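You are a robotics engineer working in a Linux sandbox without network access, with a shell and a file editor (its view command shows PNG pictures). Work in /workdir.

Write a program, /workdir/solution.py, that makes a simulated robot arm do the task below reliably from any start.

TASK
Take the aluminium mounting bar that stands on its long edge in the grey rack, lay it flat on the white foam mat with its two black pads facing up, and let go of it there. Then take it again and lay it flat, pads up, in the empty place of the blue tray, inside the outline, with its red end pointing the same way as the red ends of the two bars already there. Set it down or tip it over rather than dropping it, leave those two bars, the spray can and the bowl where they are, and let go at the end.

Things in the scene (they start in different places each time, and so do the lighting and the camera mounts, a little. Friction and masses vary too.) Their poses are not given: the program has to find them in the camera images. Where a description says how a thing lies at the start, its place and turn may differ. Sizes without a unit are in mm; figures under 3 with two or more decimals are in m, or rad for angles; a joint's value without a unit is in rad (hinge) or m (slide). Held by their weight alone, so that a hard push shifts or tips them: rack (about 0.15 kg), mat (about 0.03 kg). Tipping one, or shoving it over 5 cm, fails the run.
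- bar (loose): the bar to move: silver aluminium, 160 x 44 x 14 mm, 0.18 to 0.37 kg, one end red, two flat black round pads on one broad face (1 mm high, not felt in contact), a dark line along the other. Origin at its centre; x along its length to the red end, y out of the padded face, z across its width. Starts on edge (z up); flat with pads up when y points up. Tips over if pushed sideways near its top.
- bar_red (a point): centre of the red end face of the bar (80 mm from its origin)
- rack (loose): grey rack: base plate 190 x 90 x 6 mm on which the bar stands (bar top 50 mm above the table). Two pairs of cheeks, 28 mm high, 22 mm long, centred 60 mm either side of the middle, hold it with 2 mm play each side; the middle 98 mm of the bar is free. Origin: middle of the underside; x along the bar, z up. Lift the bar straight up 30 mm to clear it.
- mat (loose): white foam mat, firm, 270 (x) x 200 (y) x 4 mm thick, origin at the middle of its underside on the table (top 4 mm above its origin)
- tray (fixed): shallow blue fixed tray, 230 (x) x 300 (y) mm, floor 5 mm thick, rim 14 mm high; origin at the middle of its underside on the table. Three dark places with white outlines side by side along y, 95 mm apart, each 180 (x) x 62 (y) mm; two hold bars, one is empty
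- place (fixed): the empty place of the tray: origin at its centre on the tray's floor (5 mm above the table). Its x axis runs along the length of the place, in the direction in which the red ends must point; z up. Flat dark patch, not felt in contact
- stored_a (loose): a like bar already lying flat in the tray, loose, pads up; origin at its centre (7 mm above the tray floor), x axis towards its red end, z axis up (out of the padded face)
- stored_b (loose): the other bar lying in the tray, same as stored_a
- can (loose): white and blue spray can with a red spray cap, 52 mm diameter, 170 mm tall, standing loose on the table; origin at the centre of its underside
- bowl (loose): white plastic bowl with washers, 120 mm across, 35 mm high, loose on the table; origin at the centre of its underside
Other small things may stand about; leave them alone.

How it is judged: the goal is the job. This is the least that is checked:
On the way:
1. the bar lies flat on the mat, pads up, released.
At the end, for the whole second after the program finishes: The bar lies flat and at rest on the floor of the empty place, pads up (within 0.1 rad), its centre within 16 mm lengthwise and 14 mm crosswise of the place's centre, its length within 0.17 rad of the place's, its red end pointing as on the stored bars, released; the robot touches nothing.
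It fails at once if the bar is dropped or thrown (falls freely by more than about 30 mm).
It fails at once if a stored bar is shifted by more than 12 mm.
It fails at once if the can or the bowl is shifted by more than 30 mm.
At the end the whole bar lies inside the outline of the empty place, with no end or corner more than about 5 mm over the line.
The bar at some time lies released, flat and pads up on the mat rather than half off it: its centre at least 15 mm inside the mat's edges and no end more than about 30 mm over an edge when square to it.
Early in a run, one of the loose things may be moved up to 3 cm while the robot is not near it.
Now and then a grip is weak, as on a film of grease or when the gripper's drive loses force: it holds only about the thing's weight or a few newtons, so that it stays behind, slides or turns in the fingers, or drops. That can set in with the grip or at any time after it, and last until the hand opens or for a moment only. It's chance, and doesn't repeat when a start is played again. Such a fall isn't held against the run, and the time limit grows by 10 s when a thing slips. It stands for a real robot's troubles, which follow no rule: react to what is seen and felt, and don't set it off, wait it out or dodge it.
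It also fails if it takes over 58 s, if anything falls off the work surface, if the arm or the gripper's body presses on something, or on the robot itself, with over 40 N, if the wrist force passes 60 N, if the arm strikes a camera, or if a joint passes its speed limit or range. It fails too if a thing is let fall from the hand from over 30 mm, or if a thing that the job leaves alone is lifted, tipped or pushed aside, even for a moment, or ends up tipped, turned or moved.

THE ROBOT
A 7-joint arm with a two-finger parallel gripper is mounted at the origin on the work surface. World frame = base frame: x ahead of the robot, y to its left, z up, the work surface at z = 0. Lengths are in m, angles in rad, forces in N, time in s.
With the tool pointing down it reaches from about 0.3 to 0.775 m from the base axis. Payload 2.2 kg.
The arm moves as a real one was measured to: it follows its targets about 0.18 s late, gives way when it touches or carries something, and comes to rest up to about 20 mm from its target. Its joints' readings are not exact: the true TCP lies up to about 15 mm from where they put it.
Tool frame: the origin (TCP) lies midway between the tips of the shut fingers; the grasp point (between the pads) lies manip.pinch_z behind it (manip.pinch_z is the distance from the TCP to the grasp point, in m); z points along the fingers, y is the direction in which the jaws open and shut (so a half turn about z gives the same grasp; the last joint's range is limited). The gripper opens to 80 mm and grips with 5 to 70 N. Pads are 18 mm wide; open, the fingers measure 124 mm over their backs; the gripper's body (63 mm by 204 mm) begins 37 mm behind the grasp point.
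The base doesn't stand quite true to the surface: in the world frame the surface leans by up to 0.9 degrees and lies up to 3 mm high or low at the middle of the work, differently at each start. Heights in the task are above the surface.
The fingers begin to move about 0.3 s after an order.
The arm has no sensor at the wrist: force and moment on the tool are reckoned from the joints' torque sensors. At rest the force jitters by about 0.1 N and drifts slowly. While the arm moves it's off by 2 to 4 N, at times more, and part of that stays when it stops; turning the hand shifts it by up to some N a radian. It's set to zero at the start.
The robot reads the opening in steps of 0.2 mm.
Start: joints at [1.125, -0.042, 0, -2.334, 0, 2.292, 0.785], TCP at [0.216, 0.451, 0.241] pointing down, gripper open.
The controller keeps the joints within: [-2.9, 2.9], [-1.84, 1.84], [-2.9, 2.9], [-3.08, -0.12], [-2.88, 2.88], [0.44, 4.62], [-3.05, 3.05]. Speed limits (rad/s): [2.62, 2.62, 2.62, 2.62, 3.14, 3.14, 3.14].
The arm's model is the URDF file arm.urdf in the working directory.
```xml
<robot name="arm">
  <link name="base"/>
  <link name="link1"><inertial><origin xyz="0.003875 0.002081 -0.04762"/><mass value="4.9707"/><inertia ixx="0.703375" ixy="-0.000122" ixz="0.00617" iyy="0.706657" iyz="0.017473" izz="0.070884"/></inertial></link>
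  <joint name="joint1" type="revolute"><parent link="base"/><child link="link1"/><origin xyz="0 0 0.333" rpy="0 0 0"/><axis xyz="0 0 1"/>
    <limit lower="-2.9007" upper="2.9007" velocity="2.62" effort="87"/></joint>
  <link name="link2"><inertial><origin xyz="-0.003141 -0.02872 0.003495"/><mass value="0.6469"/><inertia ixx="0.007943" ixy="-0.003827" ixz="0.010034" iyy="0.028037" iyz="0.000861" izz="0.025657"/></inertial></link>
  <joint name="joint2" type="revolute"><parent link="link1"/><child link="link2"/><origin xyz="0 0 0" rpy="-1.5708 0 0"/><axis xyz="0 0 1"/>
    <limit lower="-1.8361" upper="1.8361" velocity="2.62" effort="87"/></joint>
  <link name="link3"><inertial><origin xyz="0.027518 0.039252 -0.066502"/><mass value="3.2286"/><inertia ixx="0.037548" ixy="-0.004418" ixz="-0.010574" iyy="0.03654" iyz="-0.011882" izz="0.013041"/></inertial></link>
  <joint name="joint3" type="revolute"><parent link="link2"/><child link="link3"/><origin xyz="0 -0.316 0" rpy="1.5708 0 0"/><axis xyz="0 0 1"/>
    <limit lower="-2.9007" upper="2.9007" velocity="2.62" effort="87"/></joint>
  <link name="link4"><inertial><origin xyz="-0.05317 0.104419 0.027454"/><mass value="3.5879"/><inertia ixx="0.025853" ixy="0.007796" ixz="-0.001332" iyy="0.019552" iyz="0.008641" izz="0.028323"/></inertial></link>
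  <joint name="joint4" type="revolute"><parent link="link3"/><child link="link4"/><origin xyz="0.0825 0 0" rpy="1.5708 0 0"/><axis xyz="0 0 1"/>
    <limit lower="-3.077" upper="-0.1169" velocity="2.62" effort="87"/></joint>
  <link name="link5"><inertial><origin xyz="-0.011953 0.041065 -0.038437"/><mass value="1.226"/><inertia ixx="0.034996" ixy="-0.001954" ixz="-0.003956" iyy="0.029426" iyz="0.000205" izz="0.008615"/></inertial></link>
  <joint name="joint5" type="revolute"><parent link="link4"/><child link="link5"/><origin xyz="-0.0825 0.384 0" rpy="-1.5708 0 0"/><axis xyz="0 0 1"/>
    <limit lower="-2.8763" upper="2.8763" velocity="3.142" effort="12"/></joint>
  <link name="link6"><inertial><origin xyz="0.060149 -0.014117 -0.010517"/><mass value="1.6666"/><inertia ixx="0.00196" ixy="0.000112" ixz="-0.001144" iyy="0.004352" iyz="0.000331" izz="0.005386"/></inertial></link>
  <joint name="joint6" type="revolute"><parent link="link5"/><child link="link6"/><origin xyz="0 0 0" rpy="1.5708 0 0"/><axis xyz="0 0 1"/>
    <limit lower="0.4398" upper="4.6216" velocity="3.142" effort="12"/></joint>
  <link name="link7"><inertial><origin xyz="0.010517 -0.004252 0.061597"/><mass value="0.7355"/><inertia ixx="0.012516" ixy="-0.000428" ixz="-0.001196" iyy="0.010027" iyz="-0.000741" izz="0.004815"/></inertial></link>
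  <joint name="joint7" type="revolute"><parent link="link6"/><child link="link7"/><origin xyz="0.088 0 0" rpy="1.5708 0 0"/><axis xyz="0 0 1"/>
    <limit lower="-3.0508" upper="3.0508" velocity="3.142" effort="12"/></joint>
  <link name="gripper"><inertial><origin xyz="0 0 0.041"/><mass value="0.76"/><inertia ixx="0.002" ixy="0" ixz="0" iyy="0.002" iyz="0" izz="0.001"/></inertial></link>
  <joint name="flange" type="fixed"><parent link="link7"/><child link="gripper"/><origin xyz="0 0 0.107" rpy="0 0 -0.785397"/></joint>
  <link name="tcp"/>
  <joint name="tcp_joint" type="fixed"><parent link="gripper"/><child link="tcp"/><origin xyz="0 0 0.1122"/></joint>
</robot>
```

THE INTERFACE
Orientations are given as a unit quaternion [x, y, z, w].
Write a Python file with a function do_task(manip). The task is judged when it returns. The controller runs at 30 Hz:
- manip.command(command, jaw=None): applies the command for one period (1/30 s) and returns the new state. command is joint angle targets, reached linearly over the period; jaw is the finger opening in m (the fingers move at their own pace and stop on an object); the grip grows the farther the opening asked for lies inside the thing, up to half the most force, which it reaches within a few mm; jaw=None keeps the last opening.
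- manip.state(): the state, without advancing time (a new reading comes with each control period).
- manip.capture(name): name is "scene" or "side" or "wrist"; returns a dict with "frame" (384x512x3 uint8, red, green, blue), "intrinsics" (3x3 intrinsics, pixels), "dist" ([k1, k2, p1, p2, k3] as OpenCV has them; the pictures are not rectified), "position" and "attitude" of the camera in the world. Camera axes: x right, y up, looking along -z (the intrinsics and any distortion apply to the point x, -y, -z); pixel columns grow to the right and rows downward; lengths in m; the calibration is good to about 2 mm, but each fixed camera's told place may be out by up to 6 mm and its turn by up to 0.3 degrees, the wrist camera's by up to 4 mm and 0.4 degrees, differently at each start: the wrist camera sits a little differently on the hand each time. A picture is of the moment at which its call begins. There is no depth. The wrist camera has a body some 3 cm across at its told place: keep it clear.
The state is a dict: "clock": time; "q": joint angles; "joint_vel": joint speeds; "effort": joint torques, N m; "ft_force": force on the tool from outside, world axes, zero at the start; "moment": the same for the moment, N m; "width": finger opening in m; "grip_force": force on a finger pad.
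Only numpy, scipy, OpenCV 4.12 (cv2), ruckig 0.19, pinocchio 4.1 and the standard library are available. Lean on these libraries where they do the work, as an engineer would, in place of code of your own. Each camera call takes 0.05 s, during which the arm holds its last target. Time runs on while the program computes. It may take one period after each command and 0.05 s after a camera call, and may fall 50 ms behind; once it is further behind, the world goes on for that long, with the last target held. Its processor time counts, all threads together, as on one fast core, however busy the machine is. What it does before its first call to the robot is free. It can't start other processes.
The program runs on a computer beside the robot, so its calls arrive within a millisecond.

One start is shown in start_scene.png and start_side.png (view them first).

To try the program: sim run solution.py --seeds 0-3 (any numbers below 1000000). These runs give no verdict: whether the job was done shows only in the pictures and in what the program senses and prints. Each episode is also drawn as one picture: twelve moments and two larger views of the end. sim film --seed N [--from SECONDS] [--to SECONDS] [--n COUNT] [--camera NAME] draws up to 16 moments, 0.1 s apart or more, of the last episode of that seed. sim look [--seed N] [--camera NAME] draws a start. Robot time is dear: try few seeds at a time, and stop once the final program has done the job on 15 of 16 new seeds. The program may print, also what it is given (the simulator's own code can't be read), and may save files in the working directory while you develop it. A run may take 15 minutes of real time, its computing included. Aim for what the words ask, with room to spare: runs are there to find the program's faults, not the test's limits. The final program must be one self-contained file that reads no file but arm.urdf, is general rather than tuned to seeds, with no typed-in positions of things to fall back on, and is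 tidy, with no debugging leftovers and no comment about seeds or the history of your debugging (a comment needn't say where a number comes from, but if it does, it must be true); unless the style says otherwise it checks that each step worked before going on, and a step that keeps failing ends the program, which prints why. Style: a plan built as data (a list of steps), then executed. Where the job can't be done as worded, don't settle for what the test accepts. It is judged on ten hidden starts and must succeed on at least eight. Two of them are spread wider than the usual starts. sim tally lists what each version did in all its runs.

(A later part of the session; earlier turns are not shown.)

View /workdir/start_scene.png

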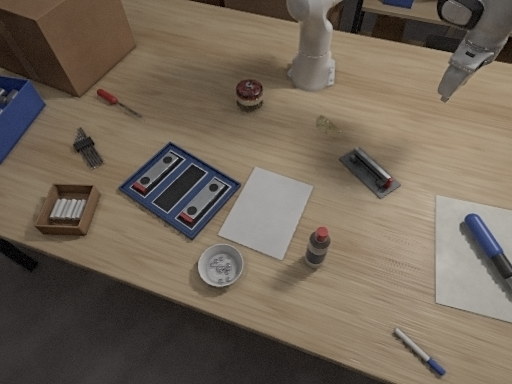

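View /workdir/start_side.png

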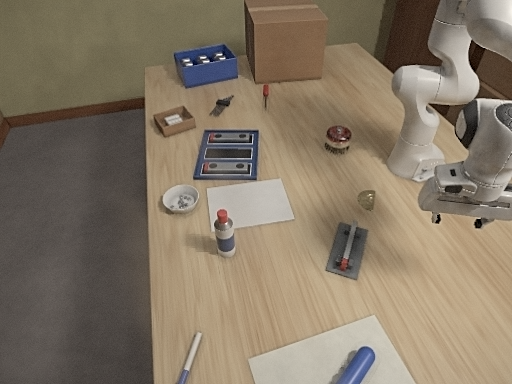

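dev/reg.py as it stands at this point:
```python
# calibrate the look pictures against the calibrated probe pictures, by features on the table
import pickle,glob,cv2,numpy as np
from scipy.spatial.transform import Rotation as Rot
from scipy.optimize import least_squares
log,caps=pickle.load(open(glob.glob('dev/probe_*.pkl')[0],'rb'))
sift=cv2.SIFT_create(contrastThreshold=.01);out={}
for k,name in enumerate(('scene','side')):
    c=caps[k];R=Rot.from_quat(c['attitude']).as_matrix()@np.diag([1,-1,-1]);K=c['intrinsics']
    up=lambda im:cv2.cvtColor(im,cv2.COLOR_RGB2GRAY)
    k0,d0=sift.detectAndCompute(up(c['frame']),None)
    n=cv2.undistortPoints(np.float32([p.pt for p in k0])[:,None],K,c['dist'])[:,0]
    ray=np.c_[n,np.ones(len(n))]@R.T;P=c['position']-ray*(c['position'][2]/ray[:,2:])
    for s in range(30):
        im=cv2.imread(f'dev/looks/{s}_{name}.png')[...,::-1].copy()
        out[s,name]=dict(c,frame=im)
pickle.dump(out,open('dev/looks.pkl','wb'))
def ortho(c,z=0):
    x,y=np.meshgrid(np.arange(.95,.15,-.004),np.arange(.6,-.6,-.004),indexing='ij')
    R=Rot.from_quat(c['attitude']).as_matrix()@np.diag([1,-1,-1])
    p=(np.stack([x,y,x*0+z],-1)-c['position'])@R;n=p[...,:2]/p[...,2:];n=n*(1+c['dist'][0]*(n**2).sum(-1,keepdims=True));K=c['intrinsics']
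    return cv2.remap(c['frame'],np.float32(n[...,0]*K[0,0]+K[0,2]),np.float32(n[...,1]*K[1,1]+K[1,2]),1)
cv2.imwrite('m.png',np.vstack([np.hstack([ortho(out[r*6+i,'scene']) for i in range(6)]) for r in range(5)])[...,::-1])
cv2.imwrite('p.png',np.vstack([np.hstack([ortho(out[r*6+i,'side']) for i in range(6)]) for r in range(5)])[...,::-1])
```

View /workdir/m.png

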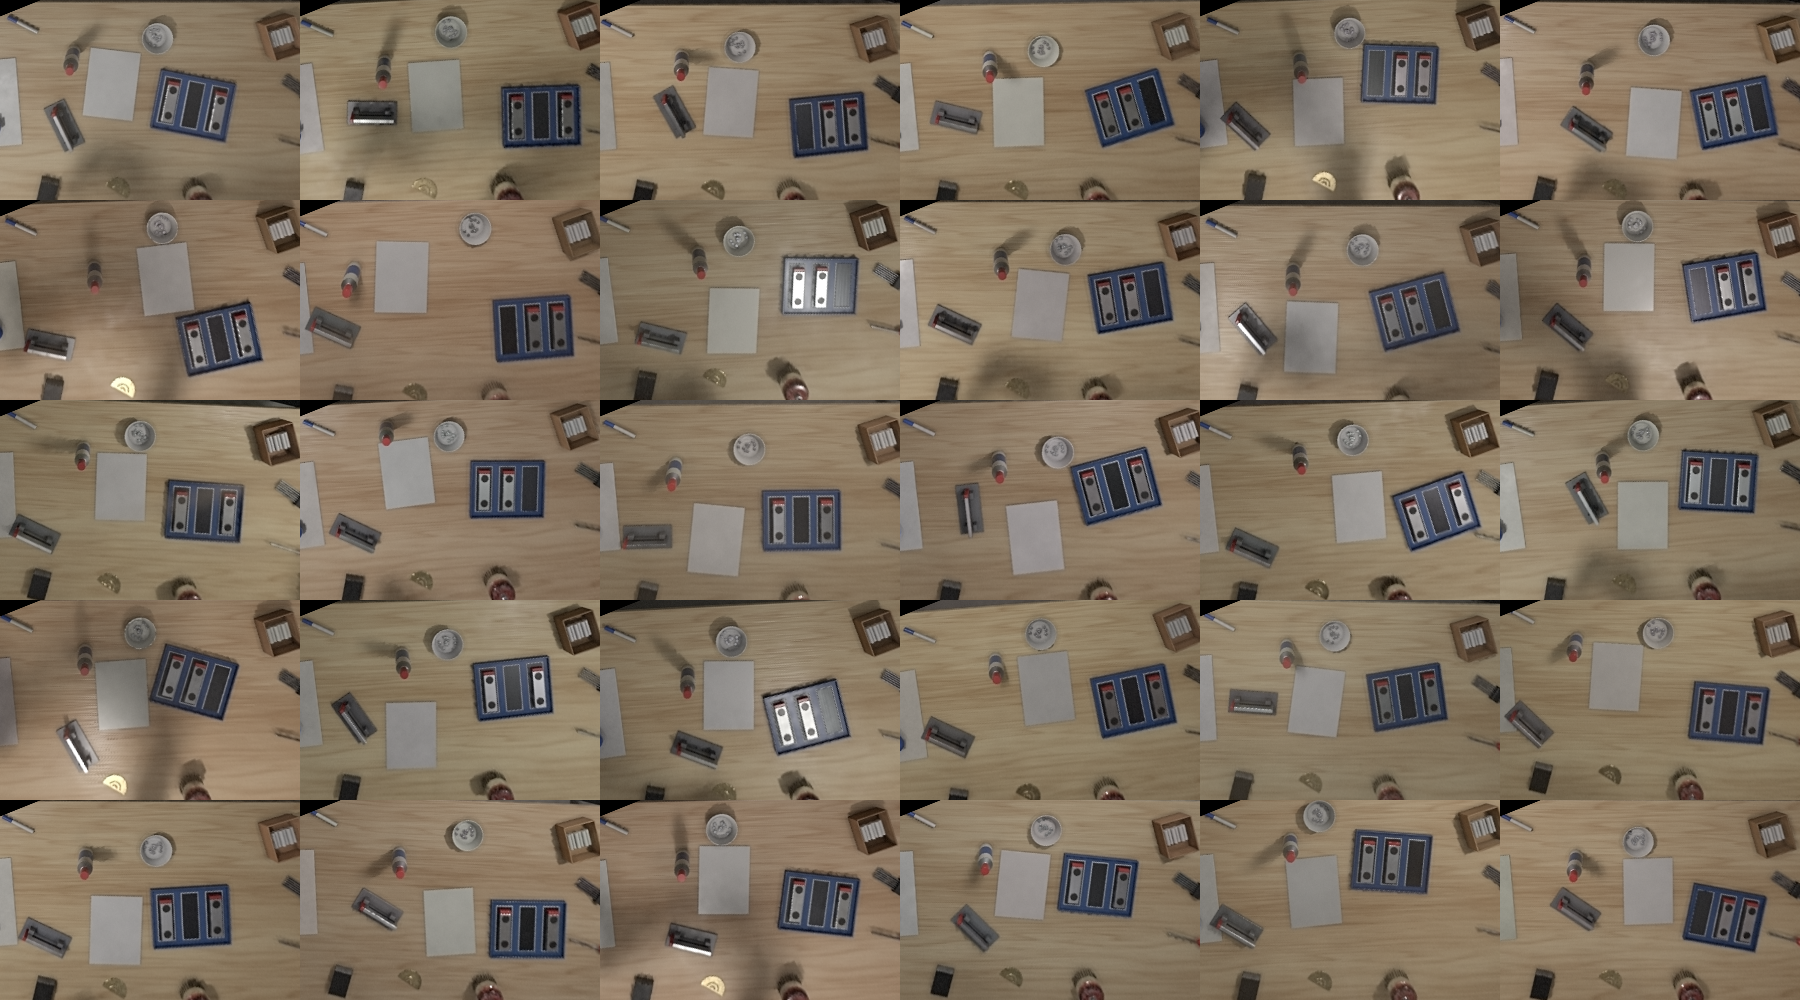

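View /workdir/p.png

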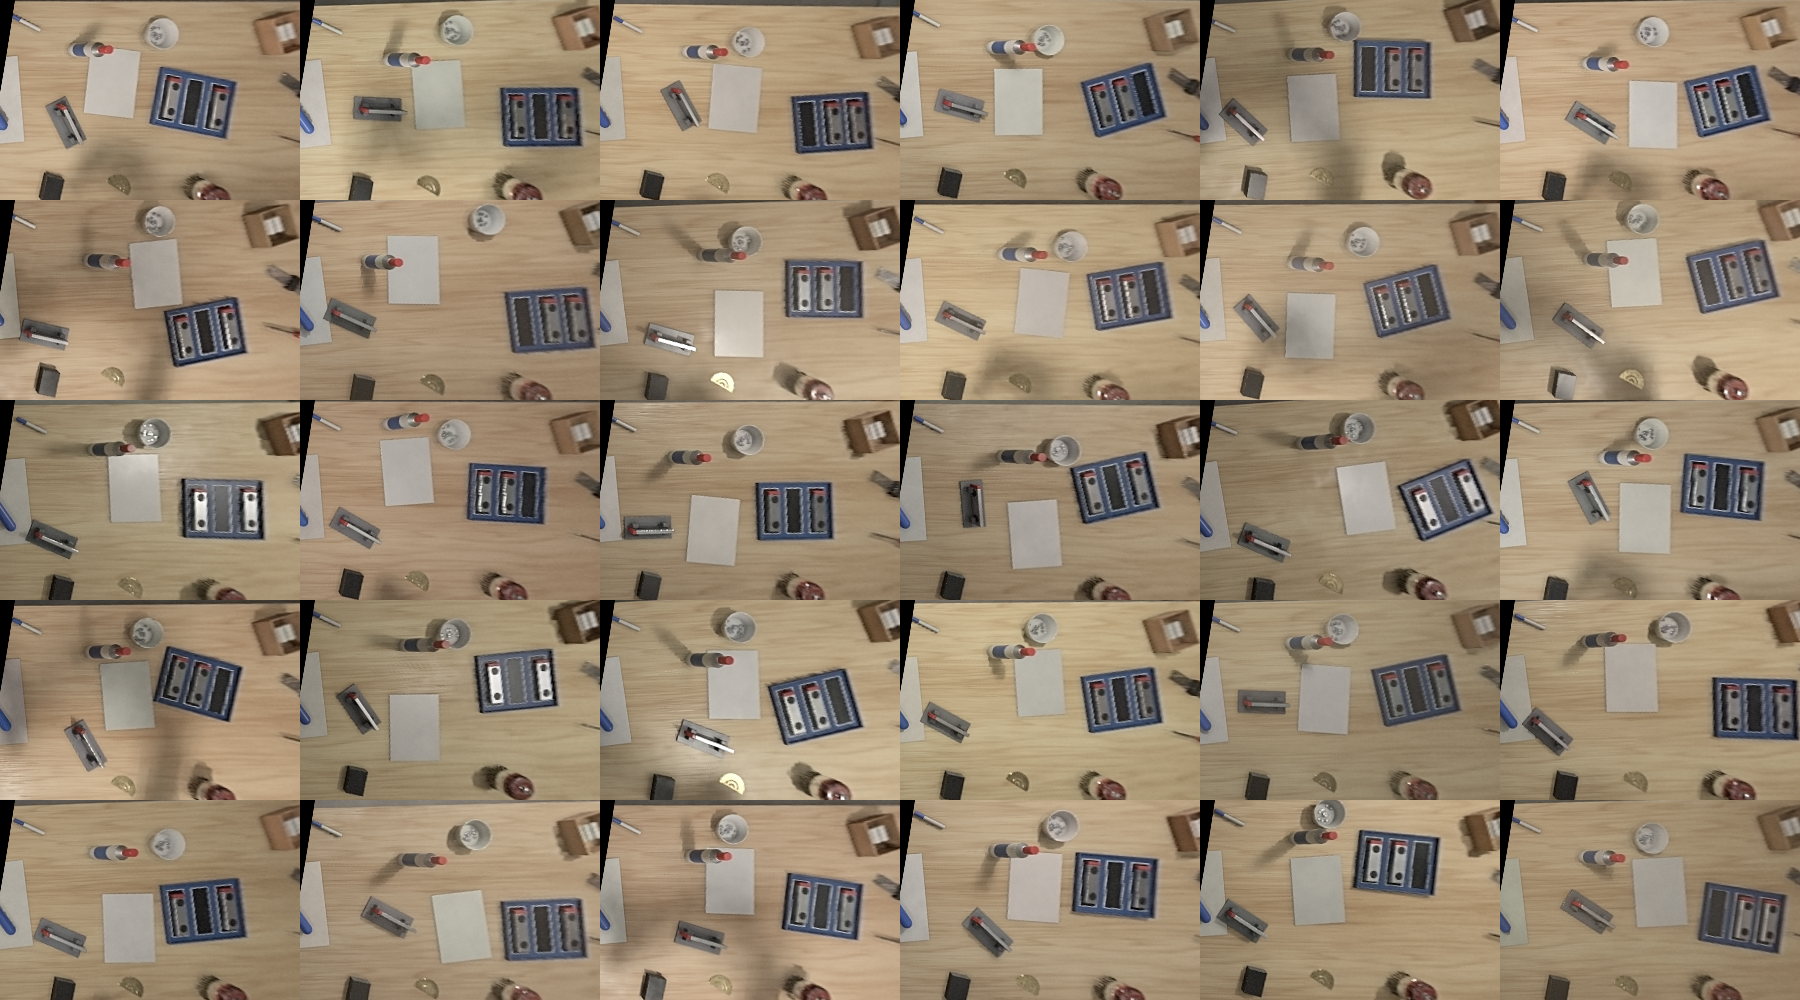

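```bash
cd /workdir; cat > dev/p1_arm.py <<'E'
"""Move the mounting bar from its rack to the mat, and from there into the tray.

The bar is gripped on its broad faces, stood on the mat leaning past its balance
point and lowered onto its back by the opening fingers. It is then gripped across
its width and laid in the tray. The fixed cameras give the layout; the wrist camera
gives the fine positions; heights are found by touch.

The job is a list of steps (see make_plan). When a step's check fails, the robot
looks for the bar again and a new list is made from the way the bar now lies.
"""
from collections import deque
from dataclasses import dataclass, field
from typing import Callable, NamedTuple

import cv2
import numpy as np
import pinocchio as pin
import ruckig
from scipy.interpolate import CubicSpline
from scipy.ndimage import map_coordinates
from scipy.spatial.transform import Rotation

cv2.setNumThreads(1)

DT = 1 / 30
UP = np.array([0.0, 0.0, 1.0])


class StepFailed(Exception):
    """A step's check found that it did not work."""


# ---------------------------------------------------------------- geometry

def shift(x=0.0, y=0.0, z=0.0):
    pose = np.eye(4)
    pose[:3, 3] = x, y, z
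    return pose


def turn(axis, angle):
    pose = np.eye(4)
    pose[:3, :3] = Rotation.from_euler(axis, angle).as_matrix()
    return pose


def level(position, yaw):
    """The pose at a position with z up and x turned by yaw."""
    return shift(*position) @ turn("z", yaw)


def heading(pose):
    return np.arctan2(pose[1, 0], pose[0, 0])


def wrap(angle):
    return (angle + np.pi) % (2 * np.pi) - np.pi


def transform(pose, points):
    return np.asarray(points) @ pose[:3, :3].T + pose[:3, 3]


DOWN = turn("x", np.pi)  # turns a level pose into a tool pose pointing down


# ---------------------------------------------------------------- the arm

class Kinematics:
    LIMIT_MARGIN = 0.06
    POSTURE_WEIGHT = np.array([0, 0, 1.0, 0, 0.3, 0, 0])  # joints kept near zero

    def __init__(self):
        self.model = pin.buildModelFromUrdf("arm.urdf")
        self.data = self.model.createData()
        self.tcp = self.model.getFrameId("tcp")
        self.flange = self.model.getFrameId("gripper")
        self.low = self.model.lowerPositionLimit + self.LIMIT_MARGIN
        self.high = self.model.upperPositionLimit - self.LIMIT_MARGIN

    def pose(self, q):
        pin.framesForwardKinematics(self.model, self.data, q)
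        return self.data.oMf[self.tcp].homogeneous

    def jacobian(self, q, frame):
        return pin.computeFrameJacobian(self.model, self.data, q, frame, pin.LOCAL_WORLD_ALIGNED)

    def inertia(self, q):
        upper = np.triu(pin.crba(self.model, self.data, q))
        return upper + np.triu(upper, 1).T

    def refine(self, goal, q, posture=0.0):
        """Joint angles for a tool pose, starting from q, and the error that remains."""
        for _ in range(40):
            now = self.pose(q)
            error = np.r_[goal[:3, 3] - now[:3, 3], pin.log3(goal[:3, :3] @ now[:3, :3].T)]
            jac = self.jacobian(q, self.tcp)
            inverse = jac.T @ np.linalg.inv(jac @ jac.T + 1e-6 * np.eye(6))
            drift = -posture * self.POSTURE_WEIGHT * q
            step = drift + inverse @ (error - jac @ drift)
            size = np.abs(step).max()
            if size < 1e-5:
                break
            q = np.clip(q + step * min(1.0, 0.3 / size), self.low, self.high)
        return q, np.linalg.norm(error)

    def solve(self, goal):
        """Elbow-up joint angles for a tool pose, or None if it is out of reach."""
        azimuth = np.arctan2(goal[1, 3], goal[0, 3])
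        last = wrap(np.pi / 4 + azimuth - heading(goal))
        q, _ = self.refine(goal, np.array([azimuth, 0.4, 0, -2.0, 0, 2.4, last]), posture=0.7)
        q, error = self.refine(goal, q)
        return q if error < 1e-3 else None

    def line(self, start, end):
        """Joint path, over 0..1, that takes the TCP straight from one posture to another."""
        a, b = self.pose(start)[:3, 3], self.pose(end)[:3, 3]
        shares = np.linspace(0, 1, 9)
        knots = []
        for share in shares:
            q = start + share * (end - start)
            goal = self.pose(q)
            goal[:3, 3] = a + share * (b - a)
            knots.append(self.refine(goal, q)[0])
        return CubicSpline(shares, knots)


class Arm:
    """Tracks joint paths on a soft, late servo with joint friction."""

    # A model of the servo, fitted to recorded motion: springs and dampers at the
    # flange and at the joints, and Coulomb friction.
    FLANGE_SPRING = np.array([340.0] * 3 + [13.5] * 3)
    FLANGE_DAMPER = np.array([34.0] * 3 + [2.0] * 3)
    JOINT_SPRING = np.array([40.0, 30, 50, 25, 35, 25, 10])
    JOINT_DAMPER = np.array([5.0, 6, 7, 6.5, 3.6, 2.5, 1.2])
    FRICTION = np.array([0.74, 1.25, 0.58, 0.82, 0.83, 0.58, 0.48])
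    ROTOR_INERTIA = np.array([0.15, 0.18, 0.2, 0.15, 0.13, 0.12, 0.07])
    HAND_SAG = 2.5  # N of the hand's weight that the servo does not make up for

    FRICTION_SHARE, FRICTION_SPEED, FRICTION_ERROR = 0.8, 0.02, 0.004
    GAIN, INTEGRAL_GAIN, INTEGRAL_LIMIT = 0.4, 2.5, 0.06
    JOINT_SPEED, JOINT_ACCEL = 1.5, 4.0

    def __init__(self, manip):
        self.manip = manip
        self.kin = Kinematics()
        self.state = manip.state()
        self.recent = deque([np.array(self.state["q"])] * 3, maxlen=3)
        self.integral = np.zeros(7)
        self.forces = deque([self.state["ft_force"][2]], maxlen=12)
        self.jaw = None
        self.payload = 0.0
        self.watch = None  # called after every period; may raise StepFailed

    @property
    def target(self):
        return self.recent[-1]

    def pose(self):
        return self.kin.pose(self.state["q"])

    def step(self, q, speed=np.zeros(7), accel=np.zeros(7), integrate=True):
        """One control period towards the reference q."""
        error = (self.recent[0] + self.recent[1]) / 2 - self.state["q"]  # allows for the delay
        self.recent.append(q)
        if integrate:
            self.integral = np.clip(self.integral + self.INTEGRAL_GAIN * DT * error,
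                                    -self.INTEGRAL_LIMIT, self.INTEGRAL_LIMIT)
        jac = self.kin.jacobian(q, self.kin.flange)
        spring = jac.T * self.FLANGE_SPRING @ jac + np.diag(self.JOINT_SPRING)
        damper = jac.T * self.FLANGE_DAMPER @ jac + np.diag(self.JOINT_DAMPER)
        sliding = np.tanh(speed / self.FRICTION_SPEED + error / self.FRICTION_ERROR)
        torque = (damper @ speed + self.kin.inertia(q) @ accel + self.ROTOR_INERTIA * accel
                  + self.FRICTION_SHARE * self.FRICTION * sliding
                  + jac[2] * (self.HAND_SAG + self.payload))
        command = q + np.linalg.solve(spring, torque) + self.GAIN * error + self.integral
        slack = 0.8 * self.kin.LIMIT_MARGIN
        command = np.clip(command, self.kin.low - slack, self.kin.high + slack)
        self.state = self.manip.command(command, self.jaw)
        self.forces.append(self.state["ft_force"][2])
        if self.watch:
            self.watch()

    def hold(self, seconds):
        for _ in range(round(seconds / DT)):
            self.step(self.target)

    def settle(self, tolerance=0.0012, patience=0.7):
        """Waits until the tool is at rest on its target, or patience runs out."""
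        goal = self.kin.pose(self.target)[:3, 3]
        for _ in range(round(patience / DT)):
            before = self.pose()[:3, 3]
            self.step(self.target)
            now = self.pose()[:3, 3]
            if np.linalg.norm(now - goal) < tolerance and np.linalg.norm(now - before) < 0.006 * DT:
                return

    def samples(self, goal, speed, accel):
        """Reference (q, speed, acceleration) for each period of a straight move."""
        end = self.kin.solve(goal)
        if end is None:
            raise StepFailed(f"{goal[:3, 3].round(3)} is out of reach")
        path = self.kin.line(self.target, end)
        length = max(np.linalg.norm(goal[:3, 3] - self.kin.pose(self.target)[:3, 3]), 1e-4)
        sweep = max(np.abs(path(np.linspace(0, 1, 17), 1)).max(), 1e-4)
        limits = ruckig.InputParameter(1)
        limits.current_position, limits.target_position = [0.0], [1.0]
        limits.max_velocity = [min(speed / length, self.JOINT_SPEED / sweep)]
        limits.max_acceleration = [min(accel / length, self.JOINT_ACCEL / sweep)]
        limits.max_jerk = [6 * limits.max_acceleration[0]]
        timing = ruckig.Trajectory(1)
        ruckig.Ruckig(1).calculate(limits, timing)
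        for t in np.arange(DT, timing.duration + DT, DT):
            (s,), (ds,), (dds,) = timing.at_time(min(t, timing.duration))
            yield path(s), path(s, 1) * ds, path(s, 2) * ds ** 2 + path(s, 1) * dds

    def move(self, goal, speed=0.4, accel=1.0):
        for sample in self.samples(goal, speed, accel):
            self.step(*sample)
E
cat > dev/surrogate.py <<'E'
import numpy as np,pinocchio as pin
class Fake:
    pinch_z=.0088
    def __init__(s,seed):
        r=s.r=np.random.default_rng(seed)
        s.M=pin.buildModelFromUrdf('arm.urdf');s.D=s.M.createData();s.F=s.M.getFrameId('gripper')
        s.q=np.array([1.125,-0.042,0,-2.334,0,2.292,0.785]);s.v=np.zeros(7);s.t=0
        s.f=np.array([0.74, 1.25, 0.58, 0.82, 0.83, 0.58, 0.48])*r.uniform(.7,1.3,7);s.sag=2.5+r.uniform(-1.5,1.5)
        s.ts=[-1,0];s.cs=[s.q.copy()]*2;s.d=.05+r.uniform(-.01,.015);s.k=r.uniform(.9,1.1)
    def state(s): return dict(clock=s.t,q=s.q.copy(),joint_vel=s.v.copy(),ft_force=np.zeros(3),width=.08,grip_force=0)
    def command(s,c,jaw=None):
        s.ts=s.ts[-6:]+[s.t+1/30];s.cs=s.cs[-6:]+[c];C=np.array(s.cs);h=1/300
        J=pin.computeFrameJacobian(s.M,s.D,s.q,s.F,pin.LOCAL_WORLD_ALIGNED)
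        Kp=s.k*(J.T*np.array([340.]*3+[13.5]*3)@J+np.diag([40.0, 30, 50, 25, 35, 25, 10]));Kd=J.T*np.array([34.]*3+[2.]*3)@J+np.diag([5.0, 6, 7, 6.5, 3.6, 2.5, 1.2])
        Mq=np.triu(pin.crba(s.M,s.D,s.q));Mq=Mq+np.triu(Mq,1).T+np.diag([0.15, 0.18, 0.2, 0.15, 0.13, 0.12, 0.07])
        cor=pin.rnea(s.M,s.D,s.q,s.v,0*s.v)-pin.rnea(s.M,s.D,s.q,0*s.v,0*s.v)
        for i in range(10):
            s.t+=h;k=np.searchsorted(s.ts,s.t-s.d);u=(s.t-s.d-s.ts[k-1])/(s.ts[k]-s.ts[k-1]);qd=C[k-1]+u*(C[k]-C[k-1])
            rhs=Mq@s.v+h*(Kp@(qd-s.q)-J[2]*s.sag-cor);v=s.v
            for _ in range(3): v=np.linalg.solve(Mq+h*Kd+h*np.diag(s.f/np.maximum(abs(v),1e-3)),rhs)
            s.v=v;s.q=s.q+h*v
        return s.state()
E
cat > dev/tune.py <<'E'
import sys;sys.path.insert(0,'dev')
from p1_arm import *
from surrogate import Fake
from multiprocessing import Pool
P=lambda x,y,z,a:level((x,y,z),a)@DOWN
def run(a):
    cfg,seed=a
    arm=Arm(Fake(seed));arm.__dict__.update(cfg);tr=[];rest=[];rot=[];jit=[];slow=[]
    def w():
        tr.append(np.linalg.norm(arm.kin.pose((arm.recent[0]+arm.recent[1])/2)[:3,3]-arm.pose()[:3,3]))
    arm.watch=w
    for g,sp in[(P(.5,.28,.15,.9),.4),(P(.47,.27,.07,.8),.3),(P(.473,.268,.03,.81),.1),(P(.473,.268,.09,.81),.2),(P(.55,.03,.07,0)@turn('x',.5),.3),(P(.55,.03,.03,0)@turn('x',.5),.03),(P(.58,0,.14,0),.4),(P(.55,0,.03,0),.2),(P(.55,0,.008,0),.03),(P(.55,0,.06,0),.2),(P(.6,-.35,.05,.2),.3),(P(.604,-.356,.035,.22),.1),(P(.604,-.356,.008,.22),.03)]:
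        n=len(tr);arm.move(g,sp)
        if sp<.05:slow+=tr[n:]
        arm.hold(.4);rest.append(tr[-1]);rot.append(np.linalg.norm(pin.log3(g[:3,:3]@arm.pose()[:3,:3].T)));jit.append(np.ptp(tr[-5:]))
    return max(tr),np.mean(slow),max(slow),np.mean(rest),max(rest),np.mean(rot),max(rot),np.mean(jit)
if __name__=='__main__':
  np.set_printoptions(precision=2,suppress=True)
  with Pool(4) as p:
    for fs in(.7,.9,1.1):
     for fe in(.002,.004,.008):
      for g,i in((.2,1.5),(.5,1.5),(.5,3),(1,3)):
        cfg=dict(FRICTION_SHARE=fs,FRICTION_ERROR=fe,GAIN=g,INTEGRAL_GAIN=i)
        print(fs,fe,g,i,np.mean(p.map(run,[(cfg,s) for s in range(4)]),0)*1e3)
E
OMP_NUM_THREADS=1 OPENBLAS_NUM_THREADS=1 python3 dev/tune.py
```

```text
0.7 0.002 0.2 1.5 [6.5  1.18 2.7  1.35 2.35 2.96 5.92 0.29]
0.7 0.002 0.5 1.5 [5.64 1.09 2.31 1.06 1.83 2.68 5.45 0.17]
0.7 0.002 0.5 3 [5.75 0.87 2.32 0.91 1.74 1.98 3.62 0.26]
0.7 0.002 1 3 [4.88 0.92 2.43 0.79 1.4  1.77 3.24 0.15]
0.7 0.004 0.2 1.5 [6.76 1.19 2.73 1.53 2.82 3.44 6.18 0.28]
0.7 0.004 0.5 1.5 [5.78 1.13 2.37 1.27 2.28 3.16 5.77 0.15]
0.7 0.004 0.5 3 [5.77 0.93 2.63 1.04 1.9  2.52 4.31 0.22]
0.7 0.004 1 3 [4.89 0.89 2.42 0.86 1.5  2.12 3.89 0.15]
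0.7 0.008 0.2 1.5 [6.95 1.22 2.76 1.77 3.17 4.13 7.04 0.27]
0.7 0.008 0.5 1.5 [5.98 1.16 2.42 1.45 2.44 3.68 6.43 0.16]
0.7 0.008 0.5 3 [5.98 1.01 2.96 1.16 2.35 2.93 5.47 0.26]
0.7 0.008 1 3 [5.15 0.99 2.65 1.03 1.83 2.56 4.67 0.16]
0.9 0.002 0.2 1.5 [5.64 0.85 2.01 1.04 2.05 2.18 4.72 0.23]
0.9 0.002 0.5 1.5 [4.97 0.8  1.78 0.8  1.57 1.9  3.62 0.14]
0.9 0.002 0.5 3 [4.92 0.71 1.87 0.71 1.37 1.7  3.61 0.24]
0.9 0.002 1 3 [4.39 0.86 2.09 0.7  1.25 1.49 2.63 0.16]
0.9 0.004 0.2 1.5 [5.71 0.9  2.2  1.22 2.4  2.71 5.77 0.21]
0.9 0.004 0.5 1.5 [5.   0.83 1.92 1.01 1.92 2.31 4.34 0.12]
0.9 0.004 0.5 3 [4.89 0.81 2.33 0.93 1.77 2.1  4.24 0.19]
0.9 0.004 1 3 [4.51 0.82 2.12 0.77 1.48 1.94 3.59 0.13]
0.9 0.008 0.2 1.5 [5.75 0.99 2.41 1.42 2.69 3.28 6.21 0.21]
0.9 0.008 0.5 1.5 [5.   0.88 2.   1.17 2.16 2.8  5.6  0.12]
0.9 0.008 0.5 3 [5.2  0.94 2.57 1.12 2.34 2.59 5.09 0.22]
0.9 0.008 1 3 [4.59 0.89 2.4  0.91 1.65 2.22 4.65 0.12]
1.1 0.002 0.2 1.5 [5.24 0.69 1.47 0.82 1.66 1.54 3.78 0.27]
1.1 0.002 0.5 1.5 [4.67 0.7  1.5  0.73 1.56 1.5  3.21 0.17]
1.1 0.002 0.5 3 [4.87 0.64 1.8  0.73 1.55 1.55 3.58 0.28]
1.1 0.002 1 3 [4.5  0.87 2.12 0.72 1.57 1.58 3.61 0.32]
1.1 0.004 0.2 1.5 [5.35 0.73 1.56 1.06 2.14 2.07 4.7  0.23]
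1.1 0.004 0.5 1.5 [4.63 0.69 1.55 0.82 1.62 1.73 3.88 0.12]
1.1 0.004 0.5 3 [4.89 0.74 2.17 0.83 1.54 1.83 3.93 0.21]
1.1 0.004 1 3 [4.52 0.87 2.   0.77 1.44 1.75 3.23 0.16]
1.1 0.008 0.2 1.5 [5.59 0.86 1.86 1.29 2.46 2.69 5.63 0.16]
1.1 0.008 0.5 1.5 [4.82 0.76 1.69 1.02 1.93 2.15 4.8  0.09]
1.1 0.008 0.5 3 [5.13 0.89 2.53 1.09 2.16 2.29 4.65 0.17]
1.1 0.008 1 3 [4.57 0.86 2.26 0.82 1.55 2.12 3.85 0.09]
```

```bash
cd /workdir; sed -i 's/= 0.8, 0.02, 0.004/= 0.9, 0.02, 0.003/; s/= 0.4, 2.5, 0.06/= 0.6, 2.5, 0.06/' dev/p1_arm.py
cat > dev/p2_survey.py <<'E'


# ---------------------------------------------------------------- pictures

BAR_LENGTH, BAR_WIDTH, BAR_THICKNESS = 0.160, 0.044, 0.014
RACK_SIZE, RACK_FLOOR = (0.190, 0.090), 0.006
MAT_SIZE, MAT_TOP = (0.270, 0.200), 0.004
TRAY_SIZE, TRAY_FLOOR = (0.230, 0.300), 0.005
PLACE_SIZE, PLACE_PITCH = (0.180, 0.062), 0.095
CAN_RADIUS, CAN_HEIGHT = 0.026, 0.170


def ramp(values, zero, one):
    return np.clip((values - zero) / (one - zero), 0, 1)


class Picture:
    """A calibrated picture, with colour measures that depend little on brightness."""

    def __init__(self, shot):
        self.matrix = np.asarray(shot["intrinsics"], float)
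        self.dist = np.asarray(shot["dist"], float)
        self.pose = shift(*shot["position"])  # camera axes as OpenCV has them
        self.pose[:3, :3] = Rotation.from_quat(shot["attitude"]).as_matrix() @ np.diag([1, -1, -1])
        red, green, blue = cv2.split(np.log(shot["frame"].astype(np.float32) + 8))
        self.light = (red + green + blue) / 3
        self.warmth = red - blue
        self.red = ramp(red - green, 0.28, 0.55) * ramp(red - 2 * green + blue, 0.12, 0.35)

    def project(self, points):
        local = (points - self.pose[:3, 3]) @ self.pose[:3, :3]
        depth = np.maximum(local[..., 2], 1e-3)
        x, y = local[..., 0] / depth, local[..., 1] / depth
        k1, k2, p1, p2, k3 = self.dist
        r2 = np.minimum(x * x + y * y, 2.0)
        gain = 1 + r2 * (k1 + r2 * (k2 + r2 * k3))
        u = x * gain + 2 * p1 * x * y + p2 * (r2 + 2 * x * x)
        v = y * gain + 2 * p2 * x * y + p1 * (r2 + 2 * y * y)
        return np.stack([u, v], -1) * self.matrix.diagonal()[:2] + self.matrix[:2, 2]

    def sample(self, layer, points, outside=0.0):
        """A layer's values where an array (rows x columns x 3) of world points appears."""
        pixels = self.project(points).astype(np.float32)
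        return cv2.remap(layer, pixels, None, cv2.INTER_LINEAR, borderValue=outside)


class Grid:
    """A square top view; its rows run along world y and its columns along world x."""

    def __init__(self, centre, reach, cell):
        self.cell = cell
        self.half = round(reach / cell)
        axis = np.arange(-self.half, self.half + 1) * cell
        self.xy = np.stack(np.meshgrid(centre[0] + axis, centre[1] + axis), -1)

    def points(self, height):
        return np.dstack([self.xy, np.full(self.xy.shape[:2], height)])

    def search(self, terms, yaws):
        """Best (score, xy, yaw) of a pattern of boxes.

        Each term is (top view, box centre, box size, weight); it adds the weighted
        mean of the view over that box, which is given in the pattern's own frame.
        """
        size = (2 * self.half + 1,) * 2
        best = (-np.inf, None, None)
        for yaw in yaws:
            spin = cv2.getRotationMatrix2D((self.half, self.half), np.degrees(yaw), 1.0)
            turned = {id(view): view for view, *_ in terms}
            turned = {key: cv2.warpAffine(view, spin, size) for key, view in turned.items()}
            total = np.zeros(size, np.float32)
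            for view, centre, box, weight in terms:
                cells = tuple(2 * int(side / self.cell / 2) + 1 for side in box)
                mean = cv2.blur(turned[id(view)], cells, borderType=cv2.BORDER_CONSTANT)
                offset = np.c_[np.eye(2), -np.round(np.divide(centre, self.cell))]
                total += weight * cv2.warpAffine(mean, offset, size, flags=cv2.INTER_NEAREST)
            _, score, _, at = cv2.minMaxLoc(total)
            if score > best[0]:
                cell = cv2.invertAffineTransform(spin) @ (*at, 1)
                best = (score, self.xy[0, 0] + cell * self.cell, yaw)
        return best

    def locate(self, terms, span):
        """Searches all turns within a span, coarsely and then finely."""
        _, _, yaw = self.search(terms, np.radians(np.arange(0, span, 10)))
        return self.search(terms, yaw + np.radians(np.arange(-6, 7, 2)))


def patch_terms(view, size, border):
    """Terms for the mean of a view inside a rectangle less its mean just outside."""
    outer = np.add(size, 2 * border)
    share = np.prod(outer) / (np.prod(outer) - np.prod(size))
    return [(view, (0, 0), size, share), (view, (0, 0), outer, -share)]


class Survey:
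    """Finds the larger things in the pictures of the fixed cameras."""

    def __init__(self, pictures):
        self.pictures = pictures
        self.grid = Grid((0.45, 0.0), 0.65, 0.005)  # covers the arm's reach
        self.table = [self.table_colour(picture) for picture in pictures]

    def table_colour(self, picture):
        points = self.grid.points(0.0)[70:-70:2, 70:-70:2]
        return [np.nanmedian(picture.sample(layer, points, np.nan))
                for layer in (picture.warmth, picture.light)]

    def views(self, measure, height):
        points = self.grid.points(height)
        return [picture.sample(measure(picture, *table).astype(np.float32), points)
                for picture, table in zip(self.pictures, self.table)]

    def view(self, measure, height):
        return np.mean(self.views(measure, height), 0)

    @staticmethod
    def grey(picture, warmth, _):
        return ramp(picture.warmth - warmth, -0.10, -0.22)

    @staticmethod
    def white(picture, warmth, light):
        return Survey.grey(picture, warmth, light) * ramp(picture.light - light, -0.4, -0.1)

    @staticmethod
    def blue(picture, warmth, _):
        return ramp(picture.warmth - warmth, -0.45, -0.70)

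    @staticmethod
    def red(picture, *_):
        return picture.red

    def pose(self, name, terms, span, least, height):
        score, xy, yaw = self.grid.locate(terms, span)
        self.score = score
        if score < least:
            raise StepFailed(f"the {name} is not to be seen")
        return level((*xy, height), yaw)

    def mat(self):
        terms = patch_terms(self.view(self.white, MAT_TOP), MAT_SIZE, 0.02)
        return self.pose("mat", terms, 180, 0.35, MAT_TOP)

    def place(self):
        """The empty place, with x towards the stored bars' red ends, and the tray."""
        terms = patch_terms(self.view(self.grey, 0.008), TRAY_SIZE, 0.02)
        terms.append((self.view(self.blue, 0.008), (0, 0), TRAY_SIZE, 1.5))
        tray = self.pose("tray", terms, 180, 0.6, TRAY_FLOOR)
        red = self.view(self.red, TRAY_FLOOR + BAR_THICKNESS)
        options = []
        for way in (tray, tray @ turn("z", np.pi)):
            local = transform(np.linalg.inv(way), self.grid.points(0.0))
            at_end = (local[..., 0] > 0.04) & (local[..., 0] < 0.11)
            amounts = [red[at_end & (np.abs(local[..., 1] - k * PLACE_PITCH) < 0.04)].sum()
                       for k in (-1, 0, 1)]
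            empty = int(np.argmin(amounts))
            options.append((np.median(amounts) - amounts[empty], empty - 1, way))
        margin, index, tray = max(options, key=lambda option: option[0])
        self.margin = margin
        if margin < 2:
            raise StepFailed("cannot tell which place of the tray is empty")
        return tray @ shift(y=index * PLACE_PITCH), tray

    def rack(self, taken):
        """The rack, with x towards the bar's red end; taken lists (pose, size) to ignore."""
        free = np.ones(self.grid.xy.shape[:2], np.float32)
        for pose, size in taken:
            local = transform(np.linalg.inv(pose), self.grid.points(0.0))[..., :2]
            free[(np.abs(local) < np.divide(size, 2)).all(-1)] = 0
        terms = patch_terms(self.view(self.grey, RACK_FLOOR) * free, RACK_SIZE, 0.02)
        red = ramp(cv2.blur(self.view(self.red, 0.035) * free, (7, 7)), 0, 0.15)
        terms.append((red, (0.07, 0), (0.015, 0.015), 0.4))
        return self.pose("rack with the bar", terms, 360, 0.65, RACK_FLOOR)

    def can(self):
        """Where all pictures agree on a red cap at the can's height."""
        caps = [cv2.blur(view, (7, 7)) for view in self.views(self.red, CAN_HEIGHT - 0.012)]
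        _, score, _, (column, row) = cv2.minMaxLoc(np.prod(caps, 0))
        self.score = score
        if score < 0.01:
            raise StepFailed("the can is not to be seen")
        return self.grid.xy[row, column]
E
cat > dev/t_survey.py <<'E'
import pickle,time,sys
exec(open('dev/p1_arm.py').read()+open('dev/p2_survey.py').read())
L=pickle.load(open('dev/looks.pkl','rb'))
def rect(im,p,T,size,col):
    c=transform(T,np.array([[1,1,0],[1,-1,0],[-1,-1,0],[-1,1,0]])*np.r_[size,0]/2);u=p.project(c).astype(np.int32)
    cv2.polylines(im,[u],True,col,1);cv2.line(im,tuple(u[0]),tuple(u[1]),(255,0,255),2)
ims=[]
for s in range(30):
  for n in('scene','side'):
    t=time.process_time();p=Picture(L[s,n]);S=Survey([p]);im=L[s,n]['frame'].copy();o=[]
    try:
        m=S.mat();o+=[S.score];rect(im,p,m,MAT_SIZE,(0,255,0))
        pl,tr=S.place();o+=[S.score,S.margin];rect(im,p,pl,PLACE_SIZE,(0,255,0));rect(im,p,tr,TRAY_SIZE,(255,255,0))
        r=S.rack([(m,MAT_SIZE),(tr,TRAY_SIZE)]);o+=[S.score];rect(im,p,r,RACK_SIZE,(0,255,0))
    except StepFailed as e: o+=[S.score];print(e)
    print(s,n,np.round(o,2),round(time.process_time()-t,2),end=' | ' if n=='scene' else '\n')
    ims.append(im[80:280,100:450] if n=='scene' else im[100:330,150:420])
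cv2.imwrite('m.png',np.vstack([np.hstack(ims[0::2][r*5:r*5+5]) for r in range(6)])[...,::-1])
cv2.imwrite('p.png',np.vstack([np.hstack(ims[1::2][r*6:r*6+6]) for r in range(5)])[...,::-1])
E
OMP_NUM_THREADS=1 OPENBLAS_NUM_THREADS=1 python3 dev/t_survey.py
```

View /workdir/m.png

```text
0 scene [ 0.92  1.11 18.16  1.03] 1.02 | 0 side [ 0.83  1.05 28.76  1.12] 0.53
1 scene [ 0.92  1.09 35.67  1.22] 0.66 | 1 side [ 0.83  0.88 23.19  1.13] 0.6
2 scene [ 0.91  1.24 30.15  1.14] 0.47 | 2 side [ 0.85  0.94 28.95  1.04] 0.55
3 scene [ 0.93  1.27 47.08  1.19] 0.41 | 3 side [ 0.86  1.22 36.5   1.15] 0.45
4 scene [ 0.86  1.04 18.96  0.84] 0.54 | 4 side [ 0.85  0.94 10.84  0.79] 0.55
5 scene [ 0.92  1.11 32.    1.14] 0.6 | 5 side [ 0.86  1.15 34.4   1.09] 0.59
6 scene [ 0.87  1.01 25.75  0.98] 0.52 | 6 side [ 0.82  0.99 31.92  1.08] 0.57
cannot tell which place of the tray is empty
7 scene [0.84 0.96] 0.3 | cannot tell which place of the tray is empty
7 side [0.87 0.63] 0.3
cannot tell which place of the tray is empty
8 scene [0.68 0.82] 0.28 | 8 side [0.61 0.76 6.49 0.71] 0.57
9 scene [ 0.92  1.19 27.5   1.11] 0.41 | 9 side [0.84 0.74 6.73 0.75] 0.4
10 scene [ 0.9   0.87 16.86  1.16] 0.42 | cannot tell which place of the tray is empty
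10 side [0.82 0.72] 0.22
11 scene [ 0.72  1.09 24.22  0.98] 0.5 | the rack with the bar is not to be seen
11 side [0.62 0.61 3.79 0.56] 0.44
cannot tell which place of the tray is empty
12 scene [0.88 1.04] 0.3 | 12 side [0.87 0.67 4.89 1.  ] 0.7
13 scene [ 0.89  1.34 24.77  1.16] 0.66 | 13 side [ 0.88  1.12 29.06  1.13] 0.65
14 scene [ 0.91  0.87 23.97  1.07] 0.65 | 14 side [ 0.87  1.12 17.46  1.12] 0.66
15 scene [ 0.91  1.08 39.94  1.19] 0.57 | 15 side [ 0.88  0.98 16.97  1.05] 0.54
16 scene [ 0.92  1.17 22.44  1.15] 0.64 | 16 side [ 0.89  0.69 11.02  1.12] 0.54
17 scene [ 0.89  1.18 25.91  1.15] 0.59 | 17 side [ 0.84  0.91 14.66  1.1 ] 0.45
the rack with the bar is not to be seen
18 scene [ 0.75  1.05 18.69  0.63] 0.46 | 18 side [ 0.87  1.06 16.1   1.1 ] 0.55
19 scene [ 0.9   1.2  15.16  1.11] 0.58 | 19 side [0.85 0.8  4.83 1.  ] 0.59
20 scene [0.88 0.78 9.9  0.94] 0.63 | 20 side [ 0.57  0.72 24.03  0.94] 0.61
21 scene [ 0.9   1.14 46.86  1.  ] 0.63 | 21 side [ 0.77  1.06 20.25  0.95] 0.57
22 scene [ 0.88  1.18 23.69  0.88] 0.45 | 22 side [0.87 0.72 6.95 0.96] 0.53
23 scene [ 0.88  1.23 25.25  0.88] 0.45 | 23 side [0.9  0.82 4.6  0.93] 0.46
24 scene [ 0.92  1.15 37.01  1.16] 0.46 | 24 side [ 0.93  1.02 34.8   1.14] 0.36
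25 scene [ 0.89  1.29 42.32  1.15] 0.32 | cannot tell which place of the tray is empty
25 side [0.89 0.64] 0.2
26 scene [ 0.88  1.22 30.77  1.15] 0.34 | 26 side [ 0.76  1.02 11.81  1.06] 0.35
27 scene [ 0.87  1.31 34.85  1.11] 0.37 | 27 side [ 0.82  0.95 11.25  1.14] 0.36
28 scene [ 0.91  1.11 29.64  0.96] 0.41 | 28 side [ 0.91  0.99 18.33  0.94] 0.56
29 scene [ 0.83  1.3  37.61  1.1 ] 0.41 | cannot tell which place of the tray is empty
29 side [0.89 0.65] 0.2
```

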